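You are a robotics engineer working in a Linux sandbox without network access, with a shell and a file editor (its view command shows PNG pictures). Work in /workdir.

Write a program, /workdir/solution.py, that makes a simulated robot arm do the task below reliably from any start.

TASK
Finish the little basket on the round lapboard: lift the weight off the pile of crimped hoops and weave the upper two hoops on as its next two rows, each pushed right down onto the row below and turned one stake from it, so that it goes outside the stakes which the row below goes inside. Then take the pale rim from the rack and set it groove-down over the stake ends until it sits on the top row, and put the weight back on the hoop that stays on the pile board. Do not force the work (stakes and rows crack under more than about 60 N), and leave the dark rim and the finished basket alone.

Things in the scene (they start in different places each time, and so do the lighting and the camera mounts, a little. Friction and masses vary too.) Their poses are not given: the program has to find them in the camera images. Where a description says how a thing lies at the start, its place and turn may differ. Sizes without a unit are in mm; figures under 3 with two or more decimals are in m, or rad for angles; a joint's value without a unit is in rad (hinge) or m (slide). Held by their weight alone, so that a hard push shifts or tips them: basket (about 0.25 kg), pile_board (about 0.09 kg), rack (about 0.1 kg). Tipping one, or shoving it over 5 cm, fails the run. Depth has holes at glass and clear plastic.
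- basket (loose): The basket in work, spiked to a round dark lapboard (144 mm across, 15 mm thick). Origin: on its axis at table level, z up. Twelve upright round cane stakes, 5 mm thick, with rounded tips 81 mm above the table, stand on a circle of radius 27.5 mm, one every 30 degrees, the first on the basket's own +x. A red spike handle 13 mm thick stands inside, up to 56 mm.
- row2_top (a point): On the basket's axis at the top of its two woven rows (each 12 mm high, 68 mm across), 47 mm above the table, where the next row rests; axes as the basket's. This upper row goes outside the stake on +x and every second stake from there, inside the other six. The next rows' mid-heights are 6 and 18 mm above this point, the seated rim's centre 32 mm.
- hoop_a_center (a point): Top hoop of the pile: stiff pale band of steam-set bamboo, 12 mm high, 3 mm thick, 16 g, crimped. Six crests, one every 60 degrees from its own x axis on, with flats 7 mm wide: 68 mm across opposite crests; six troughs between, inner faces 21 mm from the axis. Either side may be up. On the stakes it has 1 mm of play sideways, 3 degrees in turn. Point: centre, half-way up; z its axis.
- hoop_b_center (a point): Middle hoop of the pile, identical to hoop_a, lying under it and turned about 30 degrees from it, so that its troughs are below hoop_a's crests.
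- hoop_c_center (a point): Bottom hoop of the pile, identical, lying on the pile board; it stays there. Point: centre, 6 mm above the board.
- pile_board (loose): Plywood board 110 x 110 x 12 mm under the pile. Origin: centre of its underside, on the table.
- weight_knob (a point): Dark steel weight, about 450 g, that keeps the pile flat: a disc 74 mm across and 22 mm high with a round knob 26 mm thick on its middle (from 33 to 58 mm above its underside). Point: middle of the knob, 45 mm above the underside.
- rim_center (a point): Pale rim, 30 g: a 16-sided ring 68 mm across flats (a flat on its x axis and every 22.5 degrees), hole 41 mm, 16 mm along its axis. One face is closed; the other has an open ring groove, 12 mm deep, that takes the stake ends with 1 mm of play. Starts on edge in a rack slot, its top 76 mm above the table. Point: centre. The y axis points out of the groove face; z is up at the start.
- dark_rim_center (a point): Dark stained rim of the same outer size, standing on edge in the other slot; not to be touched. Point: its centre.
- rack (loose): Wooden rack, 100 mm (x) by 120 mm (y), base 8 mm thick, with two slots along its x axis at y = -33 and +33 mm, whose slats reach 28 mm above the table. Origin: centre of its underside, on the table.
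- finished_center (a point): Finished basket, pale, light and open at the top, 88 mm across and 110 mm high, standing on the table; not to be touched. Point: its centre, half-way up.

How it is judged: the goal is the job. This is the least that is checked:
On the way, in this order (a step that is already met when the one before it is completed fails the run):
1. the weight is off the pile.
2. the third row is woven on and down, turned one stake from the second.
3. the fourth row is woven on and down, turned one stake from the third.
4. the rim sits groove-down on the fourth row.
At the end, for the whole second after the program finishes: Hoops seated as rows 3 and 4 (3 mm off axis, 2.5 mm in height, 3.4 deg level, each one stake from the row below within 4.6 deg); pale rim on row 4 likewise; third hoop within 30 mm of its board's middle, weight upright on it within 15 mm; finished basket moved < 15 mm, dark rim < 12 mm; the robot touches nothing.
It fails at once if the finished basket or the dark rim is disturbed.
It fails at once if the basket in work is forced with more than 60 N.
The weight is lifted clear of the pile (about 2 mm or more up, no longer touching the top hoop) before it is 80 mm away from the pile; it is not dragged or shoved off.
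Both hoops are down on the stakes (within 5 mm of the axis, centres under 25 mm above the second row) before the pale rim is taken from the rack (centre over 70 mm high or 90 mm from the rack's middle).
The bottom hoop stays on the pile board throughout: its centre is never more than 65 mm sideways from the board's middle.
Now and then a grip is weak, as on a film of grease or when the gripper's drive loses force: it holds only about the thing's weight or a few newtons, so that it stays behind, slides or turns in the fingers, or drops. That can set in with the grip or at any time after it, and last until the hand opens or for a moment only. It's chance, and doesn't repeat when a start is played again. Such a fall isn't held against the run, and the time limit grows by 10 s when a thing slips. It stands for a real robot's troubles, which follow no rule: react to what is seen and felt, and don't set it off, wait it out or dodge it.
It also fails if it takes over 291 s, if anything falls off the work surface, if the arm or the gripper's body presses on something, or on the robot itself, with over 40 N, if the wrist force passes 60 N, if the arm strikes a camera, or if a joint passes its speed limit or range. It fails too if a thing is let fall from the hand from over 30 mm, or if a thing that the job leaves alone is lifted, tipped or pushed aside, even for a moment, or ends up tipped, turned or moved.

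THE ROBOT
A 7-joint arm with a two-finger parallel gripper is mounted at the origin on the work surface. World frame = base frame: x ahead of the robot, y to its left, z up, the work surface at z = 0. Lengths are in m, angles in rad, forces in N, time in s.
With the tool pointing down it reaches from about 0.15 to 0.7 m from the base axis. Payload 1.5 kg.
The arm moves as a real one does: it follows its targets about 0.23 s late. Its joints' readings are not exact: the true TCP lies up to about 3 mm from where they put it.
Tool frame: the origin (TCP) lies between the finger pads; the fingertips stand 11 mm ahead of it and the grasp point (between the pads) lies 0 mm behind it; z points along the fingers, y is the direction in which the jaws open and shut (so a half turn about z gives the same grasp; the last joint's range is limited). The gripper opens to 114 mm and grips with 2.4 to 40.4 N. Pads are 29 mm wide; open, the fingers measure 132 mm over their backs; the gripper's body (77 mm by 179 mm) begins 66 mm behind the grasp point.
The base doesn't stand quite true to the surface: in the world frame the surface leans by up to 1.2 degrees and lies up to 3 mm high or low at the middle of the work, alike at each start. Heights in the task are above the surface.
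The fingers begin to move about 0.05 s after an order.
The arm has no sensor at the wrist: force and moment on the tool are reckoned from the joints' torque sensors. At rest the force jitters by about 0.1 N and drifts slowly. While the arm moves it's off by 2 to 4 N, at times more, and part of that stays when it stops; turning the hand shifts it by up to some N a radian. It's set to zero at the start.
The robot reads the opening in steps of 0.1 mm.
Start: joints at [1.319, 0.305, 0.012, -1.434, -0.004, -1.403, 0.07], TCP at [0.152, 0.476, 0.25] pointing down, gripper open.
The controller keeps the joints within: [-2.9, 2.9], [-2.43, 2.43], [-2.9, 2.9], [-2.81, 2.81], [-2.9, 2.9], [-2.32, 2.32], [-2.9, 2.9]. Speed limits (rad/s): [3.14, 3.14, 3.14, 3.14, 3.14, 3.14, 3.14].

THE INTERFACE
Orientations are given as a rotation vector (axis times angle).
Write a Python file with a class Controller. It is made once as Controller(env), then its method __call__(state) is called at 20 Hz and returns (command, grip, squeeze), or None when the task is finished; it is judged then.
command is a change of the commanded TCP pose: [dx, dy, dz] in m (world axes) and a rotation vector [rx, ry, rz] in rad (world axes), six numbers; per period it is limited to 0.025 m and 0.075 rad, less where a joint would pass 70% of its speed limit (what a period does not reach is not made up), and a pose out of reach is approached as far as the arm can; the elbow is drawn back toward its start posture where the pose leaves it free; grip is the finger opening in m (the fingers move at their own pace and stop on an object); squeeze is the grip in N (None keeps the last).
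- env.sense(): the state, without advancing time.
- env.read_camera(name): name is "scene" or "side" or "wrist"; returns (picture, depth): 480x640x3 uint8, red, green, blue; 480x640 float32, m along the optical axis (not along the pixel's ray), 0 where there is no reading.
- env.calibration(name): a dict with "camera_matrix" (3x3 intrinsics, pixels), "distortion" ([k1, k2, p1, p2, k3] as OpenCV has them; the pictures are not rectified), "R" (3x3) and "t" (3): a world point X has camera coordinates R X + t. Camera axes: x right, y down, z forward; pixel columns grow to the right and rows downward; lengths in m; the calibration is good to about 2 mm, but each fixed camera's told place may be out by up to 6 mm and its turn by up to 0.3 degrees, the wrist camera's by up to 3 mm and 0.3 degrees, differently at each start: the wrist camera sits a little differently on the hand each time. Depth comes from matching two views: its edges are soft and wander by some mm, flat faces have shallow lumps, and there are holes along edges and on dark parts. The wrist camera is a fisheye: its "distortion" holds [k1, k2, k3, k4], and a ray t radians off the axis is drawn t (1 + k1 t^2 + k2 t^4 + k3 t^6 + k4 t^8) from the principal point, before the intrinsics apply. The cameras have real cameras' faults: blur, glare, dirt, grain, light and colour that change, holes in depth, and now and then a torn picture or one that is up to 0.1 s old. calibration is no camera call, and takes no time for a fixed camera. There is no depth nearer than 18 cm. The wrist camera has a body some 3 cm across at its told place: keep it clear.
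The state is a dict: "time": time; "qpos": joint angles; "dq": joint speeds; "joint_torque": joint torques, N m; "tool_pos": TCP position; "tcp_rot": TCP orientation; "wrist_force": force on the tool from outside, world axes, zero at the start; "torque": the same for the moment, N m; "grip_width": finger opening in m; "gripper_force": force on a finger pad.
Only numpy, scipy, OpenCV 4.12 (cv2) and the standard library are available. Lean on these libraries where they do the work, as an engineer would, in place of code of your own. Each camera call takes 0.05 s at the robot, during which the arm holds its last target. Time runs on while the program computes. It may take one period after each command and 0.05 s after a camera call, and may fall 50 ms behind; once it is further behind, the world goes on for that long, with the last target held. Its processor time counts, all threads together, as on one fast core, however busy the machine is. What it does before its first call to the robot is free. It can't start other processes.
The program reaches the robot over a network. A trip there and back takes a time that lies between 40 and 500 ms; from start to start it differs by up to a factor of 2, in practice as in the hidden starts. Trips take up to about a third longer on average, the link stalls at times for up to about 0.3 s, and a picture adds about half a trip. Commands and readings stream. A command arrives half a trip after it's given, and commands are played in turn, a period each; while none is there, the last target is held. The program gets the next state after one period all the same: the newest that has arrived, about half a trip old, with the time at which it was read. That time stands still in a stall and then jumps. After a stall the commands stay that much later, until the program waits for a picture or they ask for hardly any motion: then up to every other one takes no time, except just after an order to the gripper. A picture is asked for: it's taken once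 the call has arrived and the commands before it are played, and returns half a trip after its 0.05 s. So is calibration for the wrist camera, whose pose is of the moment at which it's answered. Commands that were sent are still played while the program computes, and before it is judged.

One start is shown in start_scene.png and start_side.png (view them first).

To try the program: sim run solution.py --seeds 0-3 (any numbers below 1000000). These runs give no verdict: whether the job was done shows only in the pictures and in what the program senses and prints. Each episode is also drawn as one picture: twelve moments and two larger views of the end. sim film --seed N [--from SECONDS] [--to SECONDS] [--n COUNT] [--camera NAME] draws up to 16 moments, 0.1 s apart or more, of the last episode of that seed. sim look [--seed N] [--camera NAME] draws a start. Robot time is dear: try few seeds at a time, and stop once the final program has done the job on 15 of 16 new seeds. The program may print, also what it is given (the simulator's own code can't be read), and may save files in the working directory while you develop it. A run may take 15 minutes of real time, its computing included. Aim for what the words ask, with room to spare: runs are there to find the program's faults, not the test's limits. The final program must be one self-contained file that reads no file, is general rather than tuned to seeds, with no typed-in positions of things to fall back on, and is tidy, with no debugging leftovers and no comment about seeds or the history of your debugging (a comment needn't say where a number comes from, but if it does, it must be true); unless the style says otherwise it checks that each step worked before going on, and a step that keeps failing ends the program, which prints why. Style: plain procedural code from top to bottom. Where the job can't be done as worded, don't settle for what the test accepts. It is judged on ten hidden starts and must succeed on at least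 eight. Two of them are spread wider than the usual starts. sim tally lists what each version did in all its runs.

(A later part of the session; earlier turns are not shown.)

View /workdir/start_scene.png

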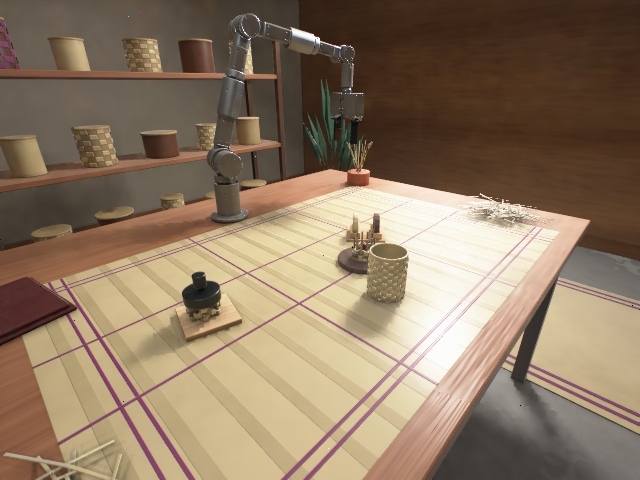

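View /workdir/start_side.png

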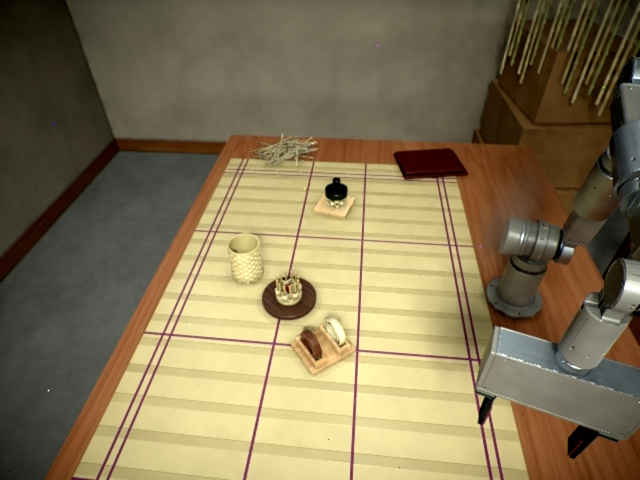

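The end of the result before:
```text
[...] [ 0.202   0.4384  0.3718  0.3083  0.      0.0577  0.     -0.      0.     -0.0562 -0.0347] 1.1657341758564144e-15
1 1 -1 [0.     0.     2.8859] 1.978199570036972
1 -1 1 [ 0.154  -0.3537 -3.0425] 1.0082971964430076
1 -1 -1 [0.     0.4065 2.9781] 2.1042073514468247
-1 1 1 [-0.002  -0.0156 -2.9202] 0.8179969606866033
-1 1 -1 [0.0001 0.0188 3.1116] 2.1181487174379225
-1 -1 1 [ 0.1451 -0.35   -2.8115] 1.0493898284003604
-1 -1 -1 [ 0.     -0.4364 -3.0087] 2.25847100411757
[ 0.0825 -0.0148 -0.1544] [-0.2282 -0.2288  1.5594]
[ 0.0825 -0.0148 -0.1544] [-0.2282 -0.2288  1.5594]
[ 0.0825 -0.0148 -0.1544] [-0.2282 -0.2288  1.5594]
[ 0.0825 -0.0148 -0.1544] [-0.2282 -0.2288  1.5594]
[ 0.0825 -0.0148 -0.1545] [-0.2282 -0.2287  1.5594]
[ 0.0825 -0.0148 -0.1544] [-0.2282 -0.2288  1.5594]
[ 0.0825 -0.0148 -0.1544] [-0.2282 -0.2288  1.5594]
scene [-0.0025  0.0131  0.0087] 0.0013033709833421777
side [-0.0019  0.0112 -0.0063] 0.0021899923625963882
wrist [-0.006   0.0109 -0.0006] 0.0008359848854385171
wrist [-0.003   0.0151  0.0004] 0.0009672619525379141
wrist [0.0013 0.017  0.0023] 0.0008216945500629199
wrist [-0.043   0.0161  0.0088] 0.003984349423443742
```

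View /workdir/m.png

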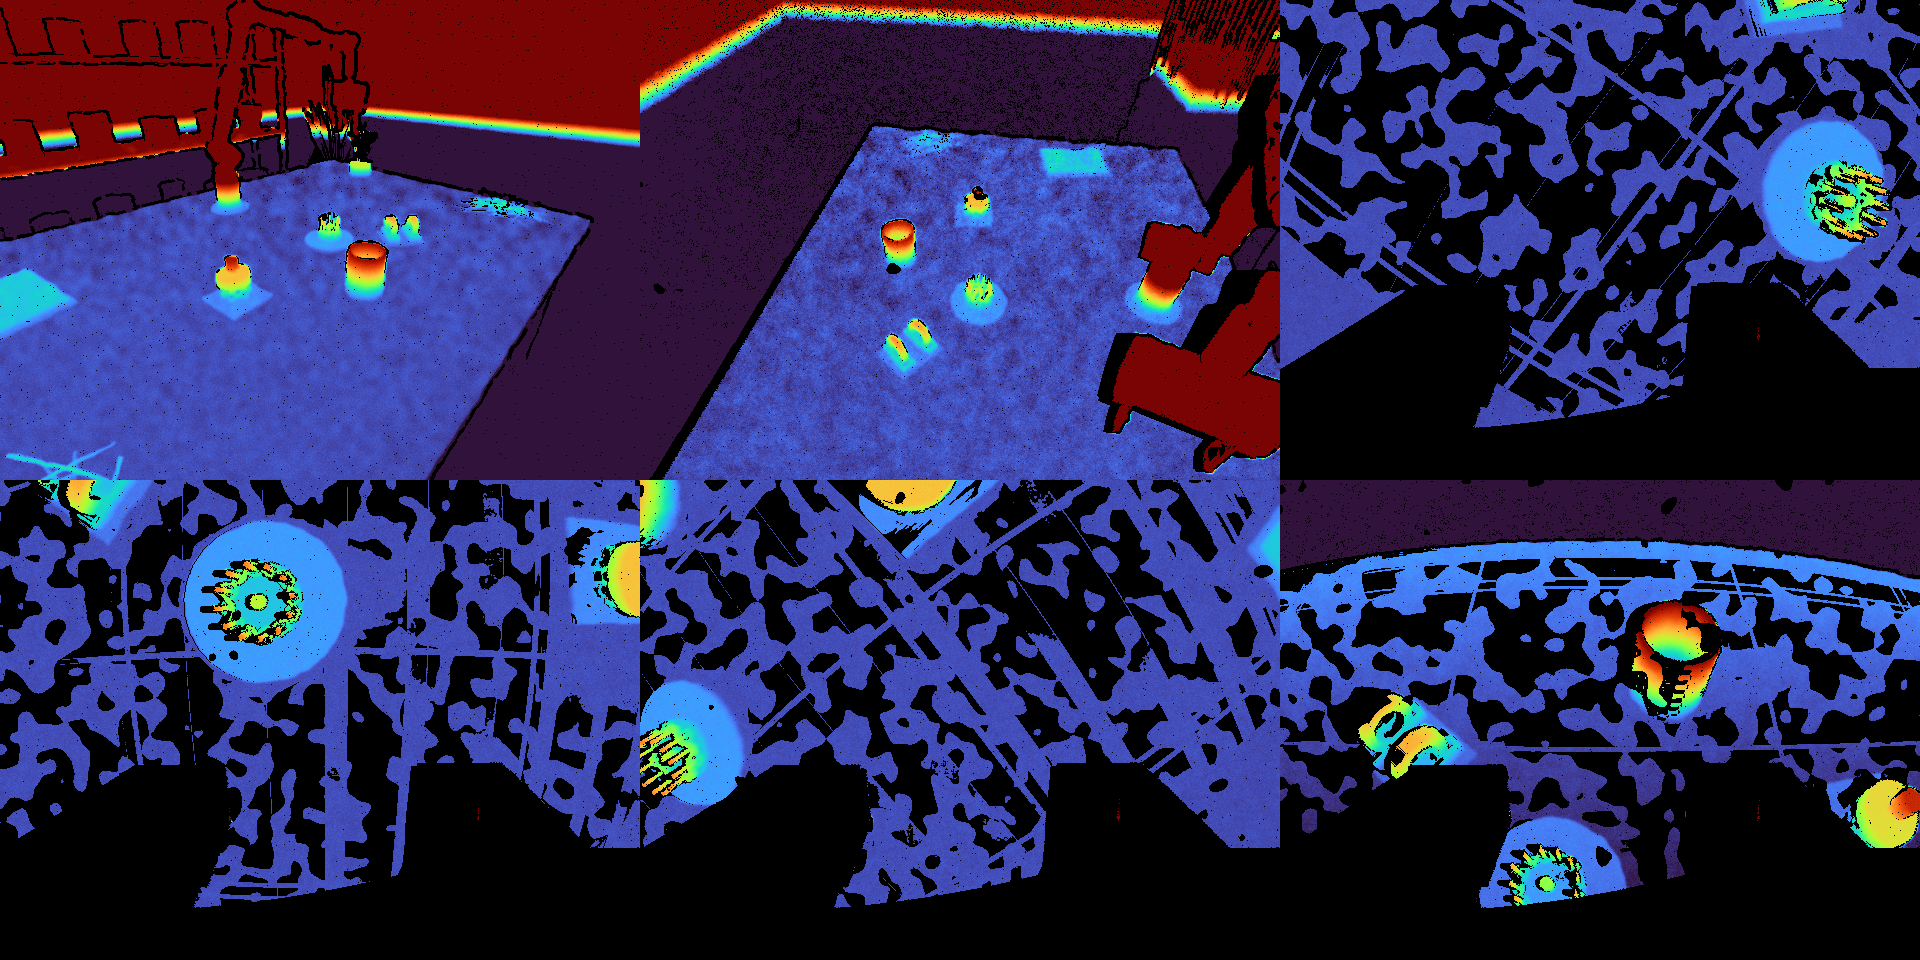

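```bash
cd /workdir; cat > dev/e2.py <<'E'
import numpy as np, pickle, time
class Controller:
    def __init__(s,env): s.env=env
    def __call__(s,st):
        sh=[(n,*s.env.read_camera(n),s.env.calibration(n),s.env.sense()) for n in ['scene','side','wrist']]
        f=f'/workdir/data/e2_{time.time():.3f}.pkl'; pickle.dump(sh,open(f,'wb')); print(f,s.env.sense()['time'])
E
time sim run dev/e2.py --seeds 0-15 | grep -A1 -E "^seed.*ran|printed" | grep -E "seed|pkl"
```

```text
seed 0: ran (2.12 s)
    /workdir/data/e2_1799218527.930.pkl 0.7583
seed 1: ran (2.08 s)
    /workdir/data/e2_1799218529.533.pkl 0.725
seed 2: ran (2.17 s)
    /workdir/data/e2_1799218529.432.pkl 0.8083
seed 3: ran (2.52 s)
    /workdir/data/e2_1799218529.505.pkl 1.1167
seed 4: ran (2.11 s)
    /workdir/data/e2_1799218532.652.pkl 0.75
seed 5: ran (2.13 s)
    /workdir/data/e2_1799218533.672.pkl 0.775
seed 6: ran (2.69 s)
    /workdir/data/e2_1799218535.785.pkl 1.2917
seed 7: ran (2.18 s)
    /workdir/data/e2_1799218535.001.pkl 0.825
seed 8: ran (2.2 s)
    /workdir/data/e2_1799218538.140.pkl 0.8417
seed 9: ran (2.33 s)
    /workdir/data/e2_1799218539.355.pkl 0.9583
seed 10: ran (2.43 s)
    /workdir/data/e2_1799218540.831.pkl 1.05
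seed 11: ran (2.45 s)
    /workdir/data/e2_1799218541.685.pkl 1.0583
seed 12: ran (2.11 s)
    /workdir/data/e2_1799218544.291.pkl 0.75
seed 13: ran (2.07 s)
    /workdir/data/e2_1799218545.312.pkl 0.7167
seed 14: ran (2.29 s)
    /workdir/data/e2_1799218546.596.pkl 0.9167
seed 15: ran (2.09 s)
    /workdir/data/e2_1799218547.275.pkl 0.7333

real	0m22.554s
user	0m0.024s
sys	0m0.006s
```

```bash
cd /workdir; cat > dev/coarse.py <<'E'
import numpy as np, cv2
from scipy.optimize import least_squares
from scipy.spatial.transform import Rotation as Rot
MM=1e-3
def pixel_rays(cal):
    v,u=np.mgrid[:480,:640]; p=np.stack([u,v],-1).reshape(-1,1,2).astype(float)
    f=cv2.fisheye.undistortPoints if len(cal['distortion'])==4 else cv2.undistortPoints
    n=f(p,cal['camera_matrix'],cal['distortion']).reshape(480,640,2)
    return np.dstack([n,np.ones((480,640))])
def fit_table(X):
    P=X[(abs(X[:,2])<.025)]
    A=np.c_[P[:,:2],np.ones(len(P))]; m=np.ones(len(P),bool)
    for tol in (.012,.006,.004,.003):
        pl=np.linalg.lstsq(A[m],P[m,2],rcond=None)[0]; m=abs(A@pl-P[:,2])<tol
    return pl
def box(*ax):
    d=np.stack(np.broadcast_arrays(*[abs(v-(a+b)/2*MM)-(b-a)/2*MM for v,a,b in ax]))
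    return np.sqrt((np.maximum(d,0)**2).sum(0))+np.minimum(d.max(0),0)
def lathe(x,y,z,parts):
    r=np.hypot(x,y)
    return np.min([box((r,a,b),(z,c,d)) for a,b,c,d in parts],0)
def s_fin(x,y,z): return lathe(x,y,z,[(40,44,0,110)])
def s_basket(x,y,z): return lathe(x,y,z,[(-72,72,0,15),(22,33,15,47),(25,30,47,81),(-6,6,15,56)])
def s_pile(x,y,z): return lathe(x,y,z,[(-62,62,0,12),(-31,31,12,48),(-37,37,48,70),(-13,13,70,106)])
def s_rack(x,y,z):
    return np.min([box((x,-50,50),(y,-60,60),(z,0,8)),box((x,-50,50),(abs(y),18,48),(z,8,28)),box((np.hypot(x,z-.042),20.5,34),(abs(y),25,41))],0)
def survey(shots):
    pts=[];pls=[]
    for n,im,d,c,st in shots:
        X=((pixel_rays(c)*d[...,None]-c['t'])@c['R'])[d>0]
        r=np.hypot(X[:,0],X[:,1]); X=X[(r>.14)&(r<.8)&(X[:,0]>0)]
        pl=fit_table(X); X[:,2]-=X[:,:2]@pl[:2]+pl[2]; pls.append(pl); pts.append(X[(X[:,2]>.008)&(X[:,2]<.128)])
    P=np.vstack(pts); cell=.005; org=np.array([0,-.8,.008]); size=np.array([cell,cell,.01])
    occ=np.zeros((12,160,320),np.float32); i=((P-org)/size).astype(int); occ[i[:,2],i[:,0],i[:,1]]=1
    gz,gx,gy=np.meshgrid(.013+.01*np.arange(12),np.arange(-16,17)*cell,np.arange(-16,17)*cell,indexing='ij')
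    out={}
    for name,f,yaws,rad in [('fin',s_fin,[0],.06),('pile',s_pile,[0],.08),('rack',s_rack,np.radians(np.arange(0,180,15)),.08),('basket',s_basket,[0],.08)]:
        best=[]
        for a in yaws:
            d=abs(f(gx*np.cos(a)+gy*np.sin(a),gy*np.cos(a)-gx*np.sin(a),gz))
            k=(np.clip(1.5-d/.006,-1.5,1)*(np.hypot(gx,gy)<rad)).astype(np.float32)
            k[:2]*=.3
            s=sum(cv2.filter2D(o,-1,kk,borderType=cv2.BORDER_CONSTANT) for o,kk in zip(occ,k))
            j=np.unravel_index(s.argmax(),s.shape); best.append((s.max(),(j[0]+.5)*cell,(j[1]+.5)*cell-.8,a))
        s,x,y,a=max(best); out[name]=(s,x,y,a)
        ix,iy=np.ogrid[:160,:320]; occ[:,np.hypot((ix+.5)*cell-x,(iy+.5)*cell-.8-y)<rad]=0
    return out,np.mean(pls,0),P
if __name__=='__main__':
    import glob,pickle,time
    order=[0,2,3,1,4,5,7,6,8,9,10,11,12,13,14,15]; F=sorted(glob.glob('data/e2*')); T=[None]*16;W=[None]*16
    for s,f in zip(order,F):
        sh=pickle.load(open(f,'rb')); t=time.time(); o,pl,P=survey(sh[:2])
        print(s,round(time.time()-t,2),{k:np.round(v,3).tolist() for k,v in o.items()},pl.round(3))
        H=np.zeros((320,480)); i=((P[:,:2]-[0,-.6])/.0025).astype(int); m=(i[:,1]>=0)&(i[:,1]<480); np.maximum.at(H,(i[m,0],i[m,1]),P[m,2])
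        v=cv2.applyColorMap((H/.13*255).astype('u1'),cv2.COLORMAP_TURBO)
        for k,(sc,x,y,a) in o.items():
            c=(int((y+.6)/.0025),int(x/.0025)); cv2.circle(v,c,30,(255,255,255),1); cv2.putText(v,k,(c[0]-20,c[1]-33),0,.5,(255,255,255))
        T[s]=v; W[s]=cv2.resize(sh[2][1][...,::-1],(480,360))
        c=sh[2][3];st=sh[2][4];Rc=c['R'];Rt=Rot.from_rotvec(st['tcp_rot']); print('   ',Rt.inv().apply(-Rc.T@c['t']-st['tool_pos']).round(4),(Rt.inv()*Rot.from_matrix(Rc.T)).as_rotvec().round(4),c['camera_matrix'][0])
    cv2.imwrite('m.png',np.vstack([np.hstack(T[i:i+4]) for i in range(0,16,4)]))
    cv2.imwrite('m2.png',np.vstack([np.hstack(W[i:i+4]) for i in range(0,16,4)]))
E
python3 dev/coarse.py
```

View /workdir/m.png

View /workdir/m2.png

```text
0 0.48 {'fin': [730.706, 0.678, -0.068, 0.0], 'pile': [512.112, 0.488, -0.292, 0.0], 'rack': [446.556, 0.588, 0.228, 2.356], 'basket': [424.31, 0.448, 0.057, 0.0]} [-0.002  0.012  0.002]
    [ 0.0825 -0.0148 -0.1544] [-0.2282 -0.2288  1.5594] [419.3   0.  319.5]
2 0.45 {'fin': [631.128, 0.692, 0.022, 0.0], 'pile': [479.718, 0.532, -0.263, 0.0], 'rack': [438.48, 0.448, 0.292, 2.618], 'basket': [463.891, 0.482, 0.068, 0.0]} [ 0.005  0.012 -0.004]
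    [ 0.0825 -0.0148 -0.1544] [-0.2282 -0.2288  1.5594] [419.3   0.  319.5]
3 0.46 {'fin': [645.94, 0.648, 0.047, 0.0], 'pile': [496.559, 0.532, -0.218, 0.0], 'rack': [393.652, 0.498, 0.363, 2.88], 'basket': [379.783, 0.452, -0.008, 0.0]} [ 0.004  0.006 -0.003]
    [ 0.0825 -0.0148 -0.1544] [-0.2282 -0.2288  1.5594] [419.3   0.  319.5]
1 0.48 {'fin': [716.425, 0.728, 0.112, 0.0], 'pile': [506.431, 0.503, -0.358, 0.0], 'rack': [378.977, 0.458, 0.268, 0.262], 'basket': [431.151, 0.572, -0.028, 0.0]} [ 0.002  0.01  -0.003]
    [ 0.0825 -0.0148 -0.1544] [-0.2282 -0.2288  1.5594] [419.3   0.  319.5]
4 0.48 {'fin': [633.002, 0.638, 0.117, 0.0], 'pile': [477.859, 0.428, -0.278, 0.0], 'rack': [399.436, 0.398, 0.202, 0.262], 'basket': [398.707, 0.622, -0.032, 0.0]} [-0.     0.011 -0.   ]
    [ 0.0825 -0.0148 -0.1544] [-0.2282 -0.2288  1.5594] [419.3   0.  319.5]
5 0.48 {'fin': [410.611, 0.782, -0.103, 0.0], 'pile': [492.922, 0.378, 0.228, 0.0], 'rack': [369.463, 0.432, -0.253, 2.618], 'basket': [373.702, 0.602, -0.003, 0.0]} [ 0.002  0.009 -0.003]
    [ 0.0825 -0.0148 -0.1544] [-0.2282 -0.2288  1.5594] [419.3   0.  319.5]
7 0.47 {'fin': [660.553, 0.708, -0.047, 0.0], 'pile': [468.453, 0.492, -0.192, 0.0], 'rack': [396.502, 0.422, 0.408, 0.0], 'basket': [452.345, 0.512, 0.132, 0.0]} [ 0.001  0.009 -0.001]
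    [ 0.0825 -0.0148 -0.1544] [-0.2282 -0.2288  1.5594] [419.3   0.  319.5]
6 0.47 {'fin': [722.083, 0.702, 0.032, 0.0], 'pile': [525.557, 0.408, 0.373, 0.0], 'rack': [392.516, 0.578, -0.398, 0.262], 'basket': [450.783, 0.568, -0.032, 0.0]} [ 0.005  0.008 -0.   ]
    [ 0.0825 -0.0148 -0.1545] [-0.2282 -0.2288  1.5594] [419.3   0.  319.5]
8 0.48 {'fin': [632.899, 0.668, -0.023, 0.0], 'pile': [452.499, 0.612, 0.178, 0.0], 'rack': [341.946, 0.438, -0.218, 2.88], 'basket': [433.397, 0.478, -0.003, 0.0]} [ 0.003  0.005 -0.004]
    [ 0.0825 -0.0148 -0.1544] [-0.2282 -0.2288  1.5594] [419.3   0.  319.5]
9 0.47 {'fin': [654.01, 0.742, 0.017, 0.0], 'pile': [480.039, 0.552, 0.208, 0.0], 'rack': [346.24, 0.458, -0.258, 2.356], 'basket': [399.635, 0.588, -0.073, 0.0]} [ 0.002  0.013 -0.006]
    [ 0.0825 -0.0148 -0.1544] [-0.2282 -0.2288  1.5594] [419.3   0.  319.5]
10 0.47 {'fin': [719.558, 0.698, -0.028, 0.0], 'pile': [511.702, 0.428, -0.332, 0.0], 'rack': [419.587, 0.458, 0.278, 2.88], 'basket': [420.346, 0.558, -0.123, 0.0]} [ 0.003  0.011 -0.005]
    [ 0.0825 -0.0148 -0.1544] [-0.2282 -0.2288  1.5594] [419.3   0.  319.5]
11 0.48 {'fin': [671.763, 0.712, -0.068, 0.0], 'pile': [466.002, 0.402, 0.282, 0.0], 'rack': [337.374, 0.558, -0.313, 2.88], 'basket': [411.956, 0.528, -0.113, 0.0]} [ 0.001  0.009 -0.003]
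    [ 0.0825 -0.0148 -0.1544] [-0.2282 -0.2288  1.5594] [419.3   0.  319.5]
12 0.48 {'fin': [705.76, 0.652, 0.032, 0.0], 'pile': [505.861, 0.418, -0.188, 0.0], 'rack': [346.753, 0.512, 0.288, 0.262], 'basket': [446.878, 0.492, 0.068, 0.0]} [ 0.004  0.007 -0.006]
    [ 0.0825 -0.0148 -0.1544] [-0.2282 -0.2288  1.5594] [419.3   0.  319.5]
13 0.48 {'fin': [674.909, 0.722, -0.098, 0.0], 'pile': [499.643, 0.558, -0.253, 0.0], 'rack': [425.313, 0.448, 0.397, 0.785], 'basket': [394.783, 0.548, 0.097, 0.0]} [ 0.002  0.008 -0.002]
    [ 0.0825 -0.0148 -0.1544] [-0.2282 -0.2288  1.5594] [419.3   0.  319.5]
14 0.5 {'fin': [655.679, 0.708, -0.068, 0.0], 'pile': [490.207, 0.402, 0.353, 0.0], 'rack': [331.978, 0.413, -0.233, 2.88], 'basket': [397.847, 0.568, 0.097, 0.0]} [ 0.003  0.01  -0.002]
    [ 0.0825 -0.0148 -0.1544] [-0.2283 -0.2288  1.5594] [419.3   0.  319.5]
15 0.48 {'fin': [672.172, 0.708, -0.068, 0.0], 'pile': [473.848, 0.572, 0.152, 0.0], 'rack': [360.569, 0.552, -0.233, 0.262], 'basket': [389.971, 0.468, -0.078, 0.0]} [ 0.002  0.011 -0.004]
    [ 0.0825 -0.0148 -0.1544] [-0.2282 -0.2288  1.5594] [419.3   0.  319.5]
```

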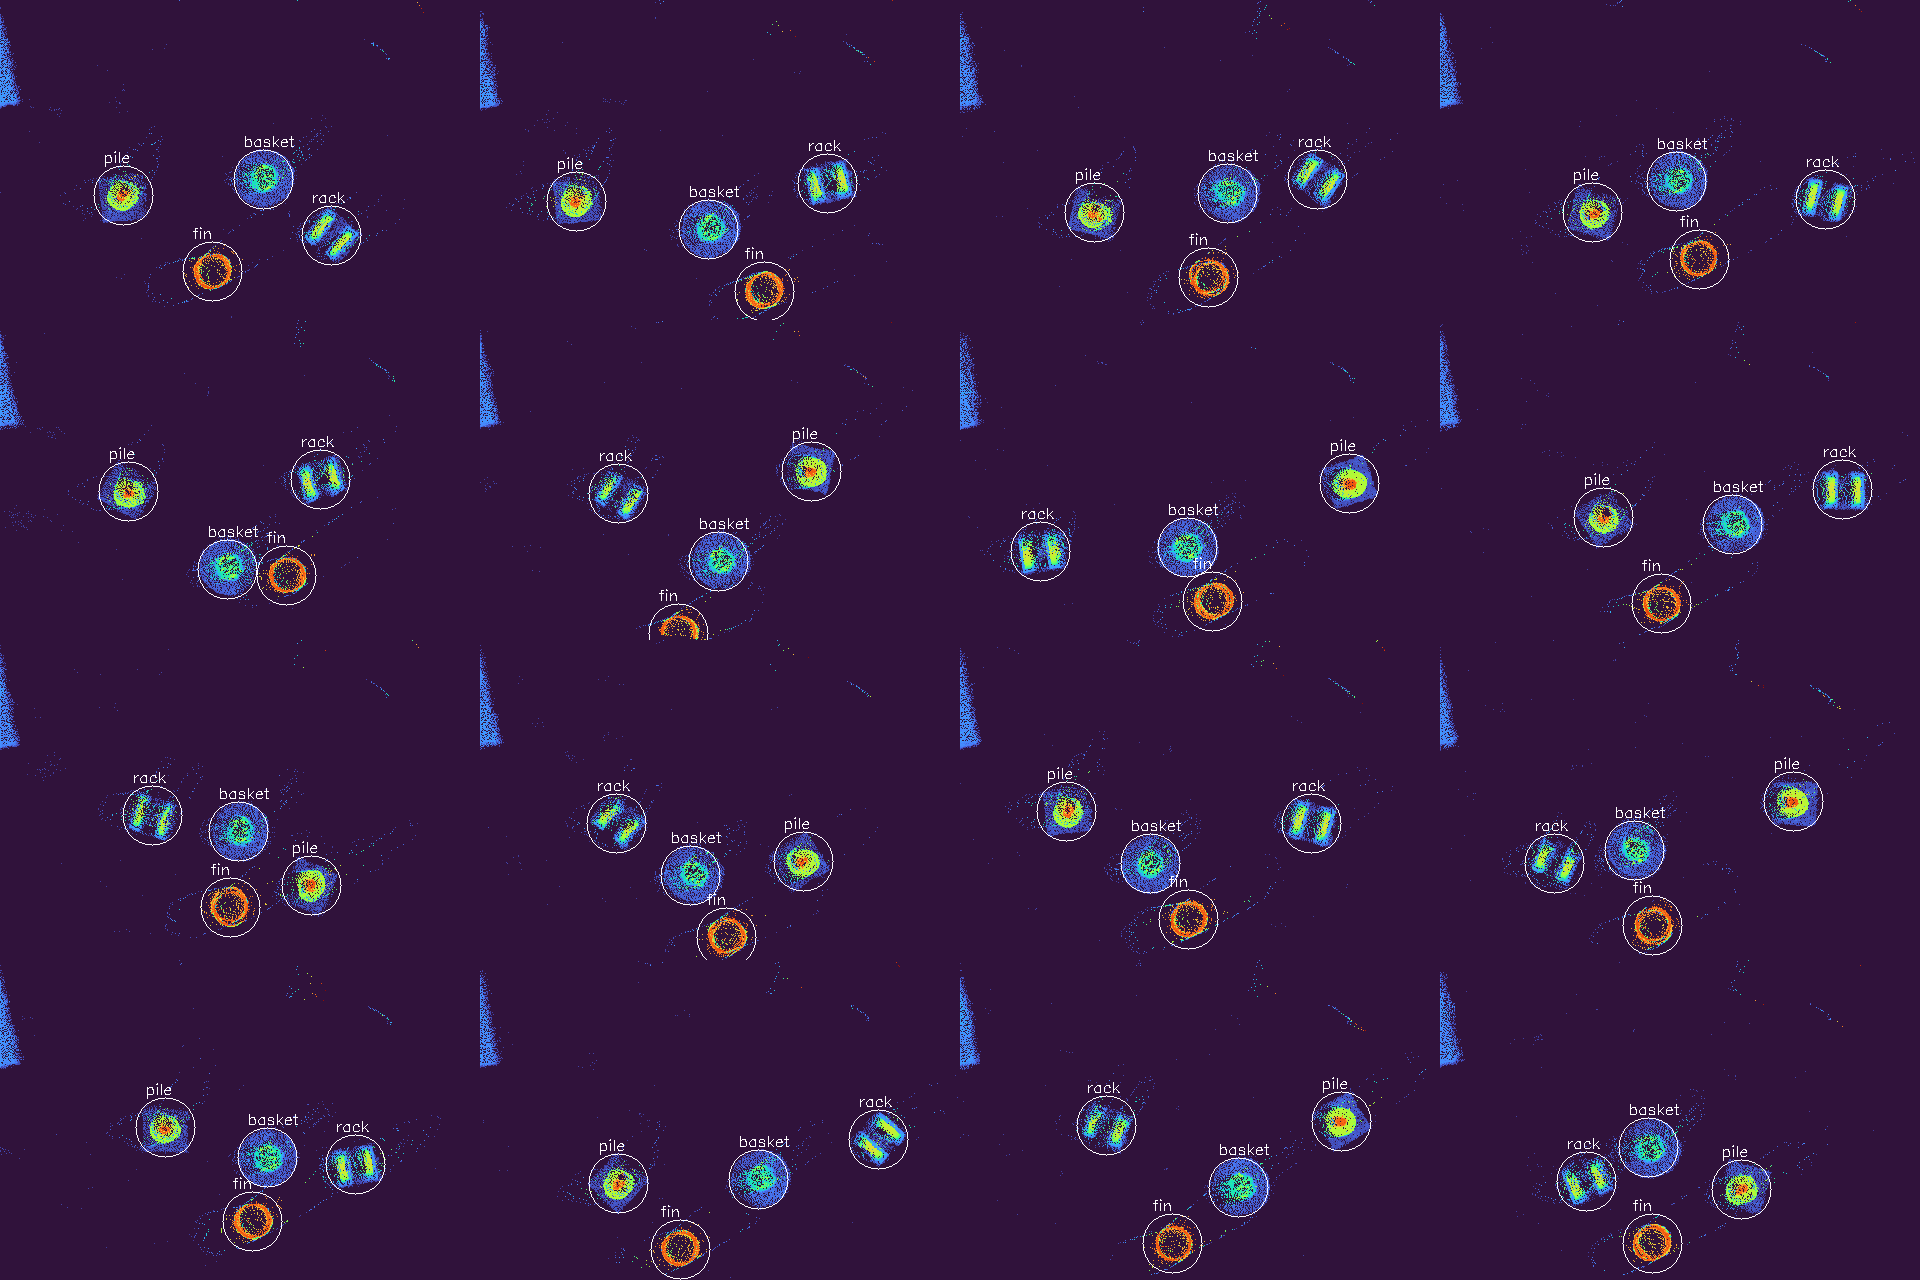

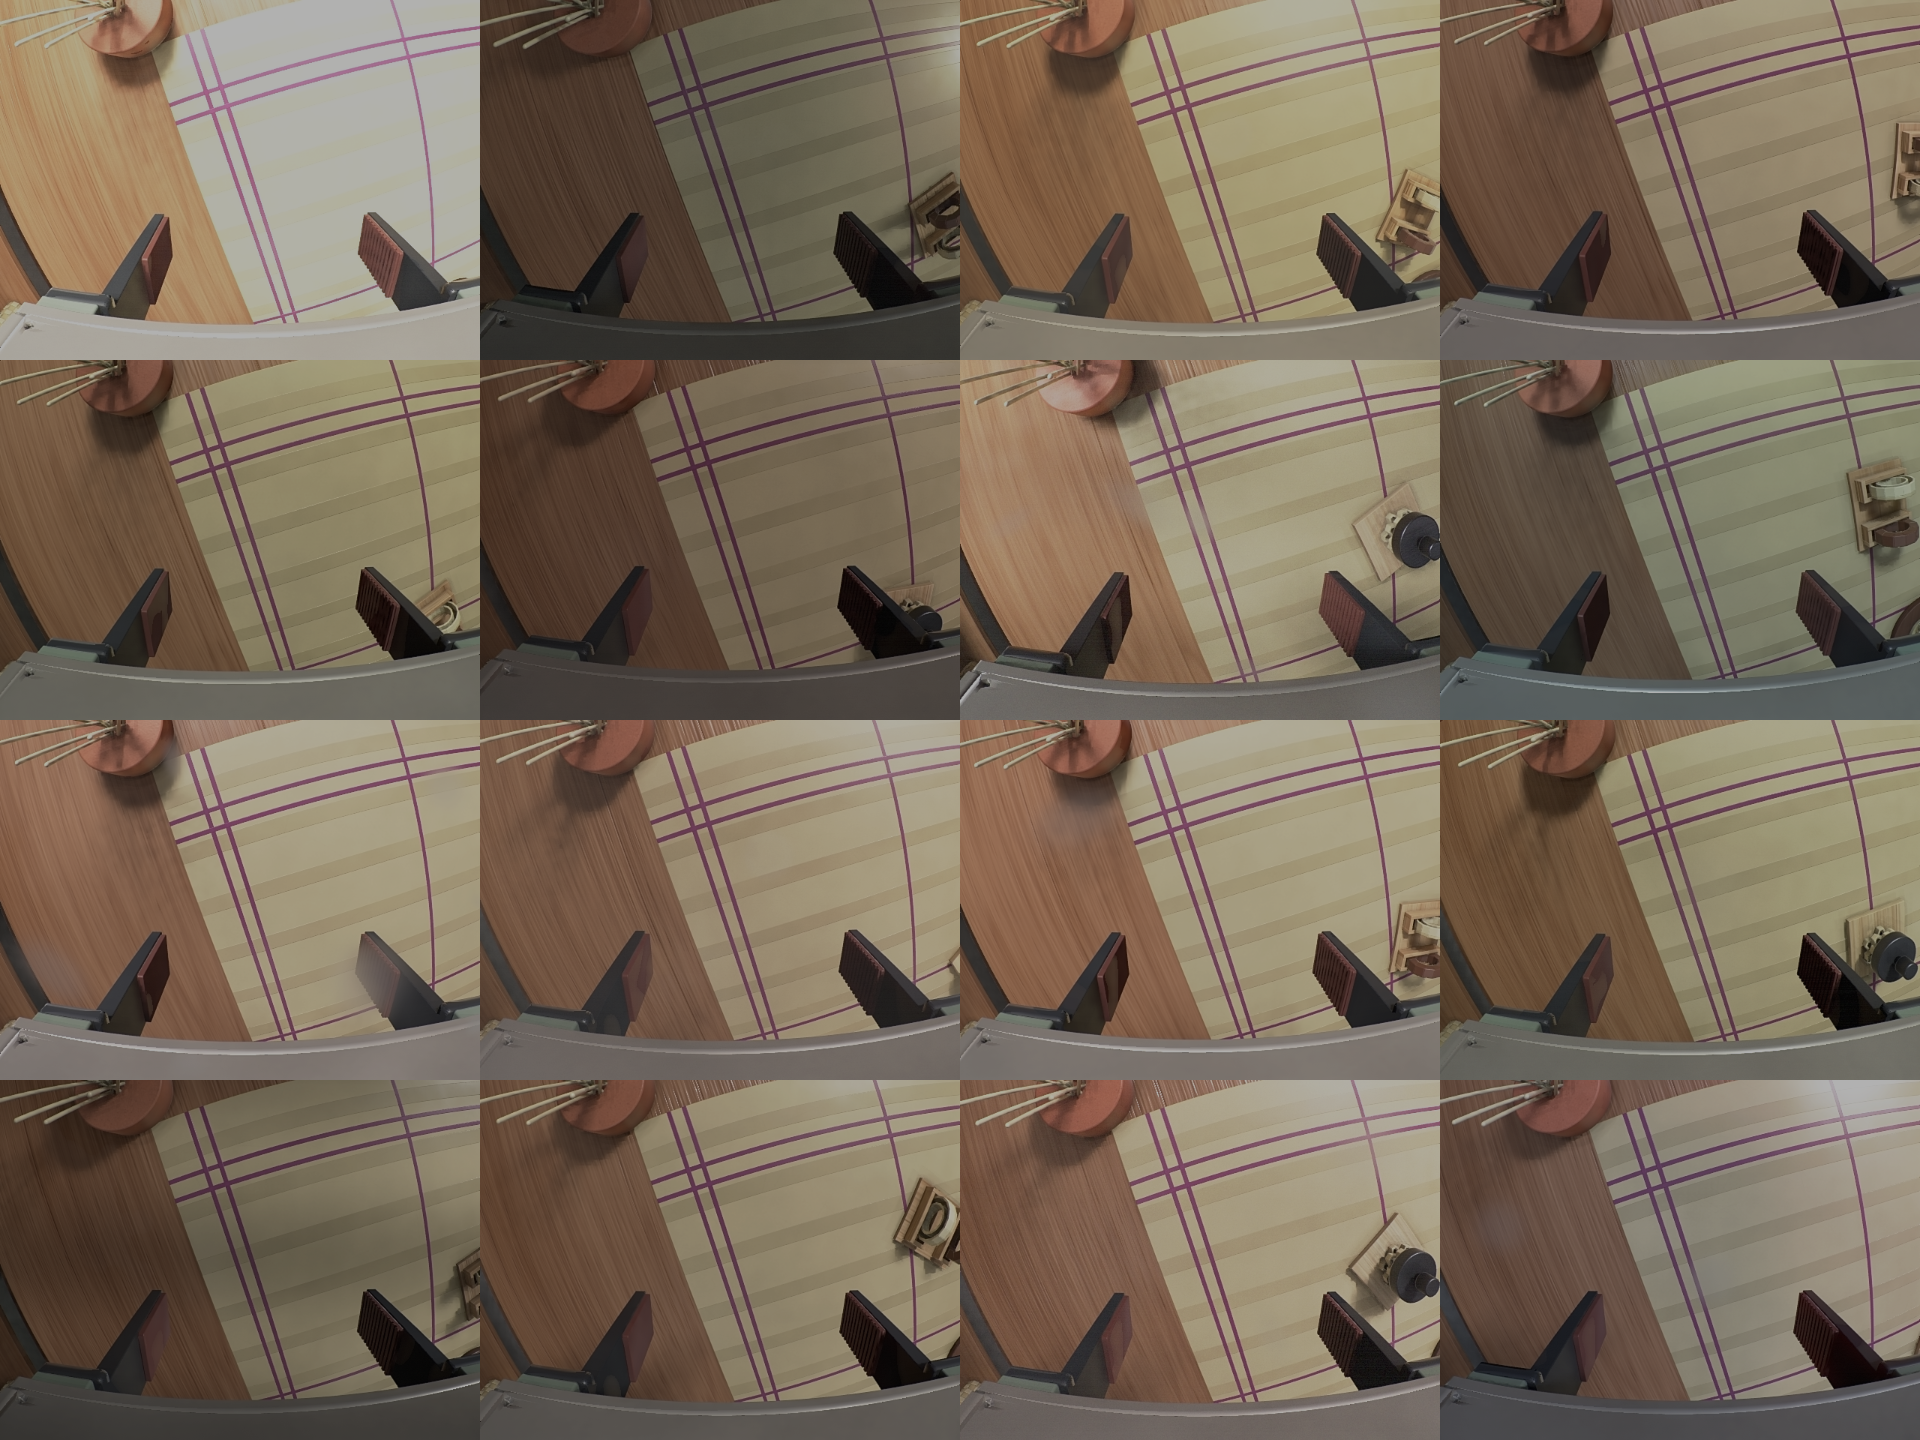

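```bash
cd /workdir; cat dev/coarse.py | sed '/^if __name__/,$d' > dev/e3.py; cat >> dev/e3.py <<'E'
import pickle,time
np.set_printoptions(precision=4,suppress=True)
CAM=np.array([.0825,-.0148,-.1544])
def down(yaw): return Rot.from_euler('z',yaw)*Rot.from_euler('x',np.pi)
def wrap(a,p): return (a+p/2)%p-p/2
class Controller:
    def __init__(s,env):
        s.env=env; s.log=[]; s.shots={}; s.g=s.run(); s.grip=0.114; s.sq=20.;s.rays=None
    def __call__(s,st):
        s.st=st; s.log.append((dict(st),getattr(s,'p',None),getattr(s,'R',None)))
        try: c=next(s.g)
        except StopIteration:
            f=f'/workdir/data/e3_{time.time():.3f}.pkl'; print(f); pickle.dump((s.log,s.shots,s.o,s.pl),open(f,'wb')); return None
        return c,s.grip,s.sq
    def shot(s,n,tag):
        im,d=s.env.read_camera(n); c=s.env.calibration(n)
        s.shots[tag]=(n,im,d,c,s.env.sense())
        if n=='wrist':
            if s.rays is None: s.rays=pixel_rays(c)
            return ((s.rays*d[...,None]-c['t'])@c['R'])[d>0]
    def wait(s,n):
        for i in range(n): yield np.zeros(6)
    def move(s,p,R,T=None):
        dp=np.array(p)-s.bias-s.p; dr=(R*s.R.inv()).as_rotvec()
        T=T or max(.6,np.linalg.norm(dp)/.16,np.linalg.norm(dr)/.7)
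        n=int(T*20)
        u=np.linspace(0,1,n+1); u=u*u*(3-2*u)
        for k in np.diff(u):
            s.p=s.p+dp*k; s.R=Rot.from_rotvec(dr*k)*s.R
            yield np.r_[dp,dr]*k
        yield from s.wait(16)
        print(s.st['time'],'err',s.st['tool_pos']-p,(Rot.from_rotvec(s.st['tcp_rot'])*s.R.inv()).as_rotvec(),s.st['qpos'].round(2),s.st['wrist_force'].round(1),s.st['grip_width'])
        s.bias=s.st['tool_pos']-s.p
    def run(s):
        s.p=np.array(s.st['tool_pos']); s.R=Rot.from_rotvec(s.st['tcp_rot']); s.bias=np.zeros(3)
        s.shot('scene','scene');s.shot('side','side'); o,pl,_=survey([s.shots['scene'],s.shots['side']]); s.o=o;s.pl=pl
        at=lambda x,y,h: np.array([x,y,h+pl@[x,y,1]])
        pos={k:at(v[1],v[2],0) for k,v in o.items()}; Z=np.array([0,0,1.])
        az={k:np.arctan2(v[1],v[0]) for k,v in pos.items()}
        R=down(az['pile']); P=pos['pile']
        yield from s.move(P+Z*.15-R.apply([.05,0,0]),R); X=s.shot('wrist','weight')
        m=(np.hypot(*(X-P)[:,:2].T)<.05)&(X[:,2]-P[2]>.095); K=np.r_[X[m].mean(0)[:2],np.median(X[m,2])]; print('knob',K-P,m.sum()); P=np.r_[K[:2],P[2]]
        s.grip=.06
        yield from s.move(P+Z*.15,R);yield from s.move(P+Z*.094,R); s.shot('wrist','weight_pre'); s.grip=0;s.sq=35.; yield from s.wait(24)
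        yield from s.move(P+Z*.12,R); s.shot('wrist','weight_held')
        D=P-R.apply([.14,0,0]); D=at(D[0],D[1],0)
        yield from s.move(D+Z*.12,R); yield from s.move(D+Z*.047,R); s.grip=.09; yield from s.wait(20); yield from s.move(D+Z*.14,R)
        yield from s.move(P+Z*.12-R.apply([.08,0,0])+Z*.02,R); s.shot('wrist','pile_top')
        yield from s.move(P+Z*.085-R.apply([.04,0,0]),R); X=s.shot('wrist','pile_mid')
        m=(np.hypot(*(X-P)[:,:2].T)<.045)&(X[:,2]-P[2]>.043); q=(X[m]-P)[:,:2]; zc=q[:,0]+1j*q[:,1]; a=np.angle(((abs(zc)-abs(zc).mean())*np.exp(6j*np.angle(zc))).sum())/6; print('hoop',a,m.sum())
        R=down(az['pile']+wrap(a+np.pi/2-az['pile'],np.pi/3))
        yield from s.move(P+Z*.085,R); s.shot('wrist','pile_over')
        yield from s.move(P+Z*.047,R); s.shot('wrist','hoop_pre'); s.grip=0; s.sq=15.; yield from s.wait(24); s.shot('wrist','hoop_grip')
        yield from s.move(P+Z*.14,R); s.shot('wrist','hoop_held')
        B=pos['basket']; R2=down(az['basket'])
        yield from s.move(B+Z*.15,R2); s.shot('wrist','held_basket150')
        yield from s.move(B+Z*.105,R2); s.shot('wrist','held_basket105')
        yield from s.move(B+Z*.115-R2.apply([.07,0,0]),R2); s.shot('wrist','held_basket_top')
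        yield from s.move(B+Z*.15,R2)
        yield from s.move(P+Z*.14,R);yield from s.move(P+Z*.048,R); s.grip=.114; yield from s.wait(20); yield from s.move(P+Z*.16,R)
        yield from s.move(B+Z*.16,R2)
        yield from s.move(B+Z*.12-R2.apply([.04,0,0]),R2); s.shot('wrist','basket_mid')
        yield from s.move(B+Z*.16,R2)
        K=pos['rack']; ra=o['rack'][3]
        for i,sg in enumerate([1,-1]):
            y=az['rack']+wrap(ra+sg*np.pi/2-az['rack'],2*np.pi); R=down(y)
            yield from s.move(K+Z*.16,down(az['rack']))
            yield from s.move(K+Z*.115+R.apply([.02,0,0]),R); s.shot('wrist',f'rack{i}')
E
time sim run dev/e3.py --seeds 1,5
```

```text
seed 1: ran (63.98 s, 0.62 s of it while the program computed)
  peaks (forces smoothed over 0.04 s; joint_speed as a share of its limit): {'wrist_N': 5.22, 'joint_speed': 0.31}
  printed:
    7.1583 err [ 0.0034 -0.0003  0.0019] [-0.0068  0.0011 -0.0002] [-0.4   0.57 -0.25 -1.35  0.14 -1.23 -0.04] [-3.8  2.  -0.3] 0.11395
    knob [-0.0011  0.0018  0.1059] 2081
    8.9167 err [-0.0009  0.0004 -0.0006] [-0.0057  0.0021 -0.0006] [-0.5   0.64 -0.1  -1.22  0.06 -1.28  0.02] [-5.7  3.1  1.2] 0.059996
    10.3167 err [-0.0004  0.0001  0.0004] [-0.0056  0.002  -0.0008] [-0.54  0.68 -0.04 -1.31  0.02 -1.16  0.04] [-3.4  1.6 -0. ] 0.059996
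    13.275 err [-0.0002  0.0002  0.0003] [-0.0054  0.0024 -0.0008] [-0.57  0.64  0.02 -1.28 -0.02 -1.22  0.07] [-3.3  2.3 -4.3] 0.025334
    15.275 err [ 0.0006 -0.0004  0.0002] [-0.0062  0.0011 -0.0007] [-0.52  0.36 -0.03 -1.74  0.01 -1.03  0.07] [-4.2  1.3 -5. ] 0.025334
    16.675 err [-0.0002  0.      0.0003] [-0.0063  0.0009 -0.0009] [-0.52  0.46 -0.03 -1.83  0.01 -0.85  0.06] [-5.1  2.7 -3.3] 0.025334
    19.075 err [-0.0003  0.0002 -0.0008] [-0.006   0.0019 -0.0009] [-0.51  0.34 -0.04 -1.72  0.01 -1.08  0.07] [-3.  -0.2 -0.6] 0.089994
    20.475 err [0.0002 0.     0.0006] [-0.0062  0.001  -0.0007] [-0.55  0.46 -0.   -1.53 -0.   -1.15  0.07] [-4.2  2.6 -1.6] 0.089994
    22.2417 err [ 0.0001 -0.0001  0.0002] [-0.0064  0.0007 -0.0007] [-0.57  0.59  0.02 -1.48 -0.02 -1.07  0.07] [-4.1  2.4  0.2] 0.089994
    hoop 0.13048854851664643 2997
    24.0 err [ 0.      0.     -0.0003] [-0.0061 -0.0006 -0.0004] [-0.61  0.67  0.08 -1.34 -0.06 -1.13 -0.12] [-2.7  2.4 -0.6] 0.089994
    25.7583 err [-0.0001 -0.      0.0002] [-0.0063 -0.0002 -0.0007] [-0.6   0.71  0.07 -1.38 -0.06 -1.05 -0.13] [-2.5  2.7  0.2] 0.089994
    29.0667 err [-0.0002  0.     -0.0007] [-0.0059  0.0005 -0.0009] [-0.6   0.62  0.07 -1.26 -0.05 -1.26 -0.14] [-1.8  3.8 -1.7] 0.067734
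    32.325 err [ 0.0002 -0.0003  0.0004] [-0.006  -0.0022 -0.0015] [-0.07  0.51  0.13 -1.41 -0.07 -1.23  0.11] [-3.9  1.2 -0.1] 0.067734
    34.0667 err [-0.0001  0.0003  0.0001] [-0.0058 -0.0022 -0.0007] [-0.04  0.56  0.08 -1.46 -0.06 -1.12  0.1 ] [-2.5  0.6 -0.5] 0.067734
    35.8167 err [ 0.0001 -0.     -0.0002] [-0.0058 -0.0017 -0.0008] [ 0.    0.41  0.03 -1.67 -0.02 -1.06  0.09] [-3.7  1.   0. ] 0.067734
    37.55 err [-0.0001  0.0001  0.0001] [-0.0058 -0.0027 -0.0006] [-0.02  0.52  0.05 -1.39 -0.03 -1.23  0.08] [-2.4  1.4 -1.5] 0.067734
    40.45 err [ 0.0017  0.0018 -0.0002] [-0.006  -0.0002  0.0037] [-0.55  0.63 -0.02 -1.25  0.   -1.26 -0.17] [-4.   2.9  0.8] 0.067734
    41.85 err [-0.0015 -0.002   0.001 ] [-0.0065 -0.0005 -0.0007] [-0.57  0.71  0.01 -1.37 -0.01 -1.06 -0.16] [-4.   0.8  1.1] 0.067734
    44.3 err [-0.0003  0.0002 -0.0017] [-0.0056  0.0007 -0.0007] [-0.59  0.61  0.05 -1.23 -0.03 -1.3  -0.15] [-3.1  2.1 -1.4] 0.11395
    47.15 err [ 0.0002 -0.0006  0.0009] [-0.0061 -0.0023 -0.0019] [-0.07  0.5   0.13 -1.39 -0.07 -1.25  0.11] [-2.3  0.9  0.6] 0.11395
    48.5583 err [0.0002 0.0004 0.0002] [-0.0058 -0.0018 -0.0007] [-0.03  0.46  0.07 -1.58 -0.04 -1.1   0.1 ] [-1.1  1.1  1. ] 0.11395
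    50.3917 err [-0.      0.0002 -0.0003] [-0.0058 -0.0025  0.0004] [-0.03  0.51  0.07 -1.38 -0.04 -1.25  0.09] [-3.9  1.1  1.9] 0.11395
    53.1417 err [ 0.     -0.0005  0.0001] [-0.0039 -0.005  -0.0013] [ 0.48  0.4   0.16 -1.54 -0.07 -1.2   0.13] [-2.1  0.9  0.7] 0.11395
    55.7917 err [-0.0018  0.001  -0.0008] [ 0.0036 -0.0023  0.0025] [ 0.47  0.45  0.22 -1.61 -0.11 -1.1  -1.11] [1.7 3.3 0.5] 0.11395
    58.8 err [ 0.0022 -0.0002  0.0013] [-0.0028 -0.0064 -0.0011] [ 0.65  0.44 -0.08 -1.49  0.03 -1.21  0.04] [-0.3  0.5 -2.1] 0.11395
    62.2 err [-0.0009 -0.0008 -0.003 ] [-0.007   0.0086 -0.0005] [ 0.71  0.51 -0.23 -1.55  0.12 -1.11  1.76] [-2.7  4.7  0.3] 0.11395
    /workdir/data/e3_1799218678.605.pkl
seed 5: ran (61.36 s, 0.62 s of it while the program computed)
  peaks (forces smoothed over 0.04 s; joint_speed as a share of its limit): {'wrist_N': 16.51, 'joint_speed': 0.31}
  printed:
    3.925 err [0.0021 0.0003 0.0007] [-0.0061 -0.0026 -0.0002] [ 0.85  0.19 -0.25 -1.88  0.05 -1.08  0.04] [ 1.3 -2.3 -0.7] 0.11395
    knob [0.0043 0.0022 0.1058] 1716
    5.7333 err [0.0002 0.     0.0011] [-0.0036 -0.0048 -0.0005] [ 0.75  0.29 -0.16 -1.75  0.04 -1.1   0.03] [ 4.3 -3.3 -0.9] 0.059996
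    7.1333 err [-0.      0.      0.0003] [-0.0034 -0.005  -0.0006] [ 0.71  0.35 -0.12 -1.84  0.04 -0.95  0.04] [ 2.5 -1.7 -0.2] 0.059996
    10.1 err [-0.     -0.0001 -0.0002] [-0.0037 -0.0049 -0.0008] [ 0.68  0.31 -0.08 -1.82  0.02 -1.02  0.06] [ 3.6 -0.4 -4.2] 0.025334
    12.1417 err [0.0006 0.0004 0.0002] [-0.0028 -0.0061 -0.0007] [ 0.77  0.01 -0.11 -2.17 -0.01 -0.96  0.12] [ 1.9 -0.9 -4.1] 0.025334
    13.55 err [-0.0003 -0.0004  0.0002] [-0.0032 -0.0056 -0.0011] [ 0.76  0.16 -0.12 -2.28  0.02 -0.71  0.09] [ 2.4 -2.  -5.4] 0.025334
    15.95 err [-0.0005  0.     -0.0007] [-0.004  -0.0044 -0.0003] [ 0.79 -0.02 -0.13 -2.14 -0.01 -1.02  0.12] [ 0.9 -0.1 -0.2] 0.089994
    17.3417 err [ 0.0002 -0.0001  0.0005] [-0.0034 -0.0053 -0.0007] [ 0.74  0.12 -0.11 -1.99  0.01 -1.03  0.08] [ 1.1 -0.5  0.2] 0.089994
    19.1333 err [0.0001 0.0001 0.0002] [-0.0032 -0.0054 -0.0007] [ 0.71  0.28 -0.09 -1.97  0.03 -0.89  0.06] [ 1.8 -1.6  1.4] 0.089994
    hoop 0.5174806356761156 2865
    20.9917 err [ 0.0001 -0.0002 -0.0003] [-0.0006 -0.0063 -0.    ] [ 0.62  0.34  0.   -1.88 -0.01 -0.92 -0.42] [ 0.6 -2.7  1.6] 0.089994
    22.7667 err [-0.0001  0.0001  0.0001] [-0.0007 -0.0063 -0.0007] [ 0.64  0.4  -0.02 -1.92  0.01 -0.82 -0.43] [ 1.4 -0.1  1.4] 0.089994
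    26.0917 err [-0.0001 -0.0001 -0.0005] [-0.001  -0.0056 -0.0007] [ 0.65  0.28 -0.04 -1.79  0.01 -1.07 -0.43] [ 1.5 -0.8 -0.5] 0.06731
    29.2583 err [ 0.0006  0.0022 -0.0009] [-0.0062 -0.0006  0.0029] [ 0.13  0.62 -0.13 -1.25  0.07 -1.28  0.01] [ 3.5 -1.2  1.1] 0.06731
    31.0417 err [-0.0006 -0.0022  0.0006] [-0.0058 -0.0012 -0.0008] [ 0.08  0.64 -0.06 -1.33  0.03 -1.17  0.03] [ 4.  -0.4 -0.9] 0.06731
    32.8167 err [0.0001 0.0006 0.0007] [-0.0059 -0.002  -0.    ] [ 0.1   0.48 -0.05 -1.56  0.02 -1.09  0.05] [ 2.7 -2.2 -0.8] 0.06731
    34.5833 err [-0.     -0.0005  0.0001] [-0.0057 -0.003  -0.0007] [ 0.04  0.59  0.01 -1.28 -0.01 -1.27  0.07] [ 3.5 -1.5 -0.4] 0.06731
    37.1917 err [ 0.0004 -0.0006  0.0001] [-0.0011 -0.0064 -0.0022] [ 0.48  0.25  0.17 -1.83 -0.05 -1.07 -0.37] [ 1.6 -1.2 -1.2] 0.06731
    38.775 err [0.001  0.0016 0.0042] [ 0.0005 -0.0091 -0.0009] [ 0.57  0.38  0.07 -1.92 -0.04 -0.83 -0.38] [-0.7 -1.8 14. ] 0.067416
    41.2333 err [-0.0014 -0.0012 -0.0057] [-0.0015 -0.005  -0.0008] [ 0.62  0.25 -0.   -1.78 -0.   -1.11 -0.42] [ 3.5 -0.3  1. ] 0.11395
    44.0333 err [-0.      0.0021  0.0009] [-0.0056 -0.0017  0.0027] [ 0.13  0.61 -0.13 -1.23  0.07 -1.3   0.01] [ 1.8 -2.7 -0.1] 0.11395
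    45.4333 err [ 0.0004 -0.0013  0.0009] [-0.0057 -0.0019  0.0007] [ 0.11  0.55 -0.08 -1.45  0.04 -1.15  0.03] [ 2.6 -1.2 -0.4] 0.11395
    47.3667 err [-0.0002 -0.0008 -0.0005] [-0.0057 -0.0027 -0.0008] [ 0.05  0.59 -0.   -1.26 -0.   -1.29  0.06] [ 2.8 -0.6  0.2] 0.11395
    50.025 err [0.001  0.0016 0.0001] [-0.006   0.0008  0.0034] [-0.35  0.39 -0.14 -1.59  0.05 -1.16  0.02] [ 1.3 -4.   0.7] 0.11395
    53.025 err [-0.0013 -0.0014 -0.0022] [ 0.0022  0.0105 -0.0005] [-0.33  0.47 -0.25 -1.63  0.12 -1.07  1.49] [ 1.  -4.9 -0.5] 0.11395
    56.4 err [ 0.0002 -0.0004  0.0027] [-0.0068 -0.0001 -0.0006] [-0.53  0.35  0.1  -1.62 -0.04 -1.17  0.11] [ 2.9 -3.   1. ] 0.11395
    59.45 err [-0.0002  0.0003 -0.0007] [-0.0003 -0.0051 -0.0015] [-0.57  0.39  0.2  -1.72 -0.09 -1.04 -1.39] [ 0.7 -0.8  0.5] 0.11395
    /workdir/data/e3_1799218677.351.pkl
seed 1 drawn, picture: /workdir/pics/film_19_1.png
seed 5 drawn, picture: /workdir/pics/film_19_5.png
2 run

real	1m3.266s
user	0m0.020s
sys	0m0.006s
```

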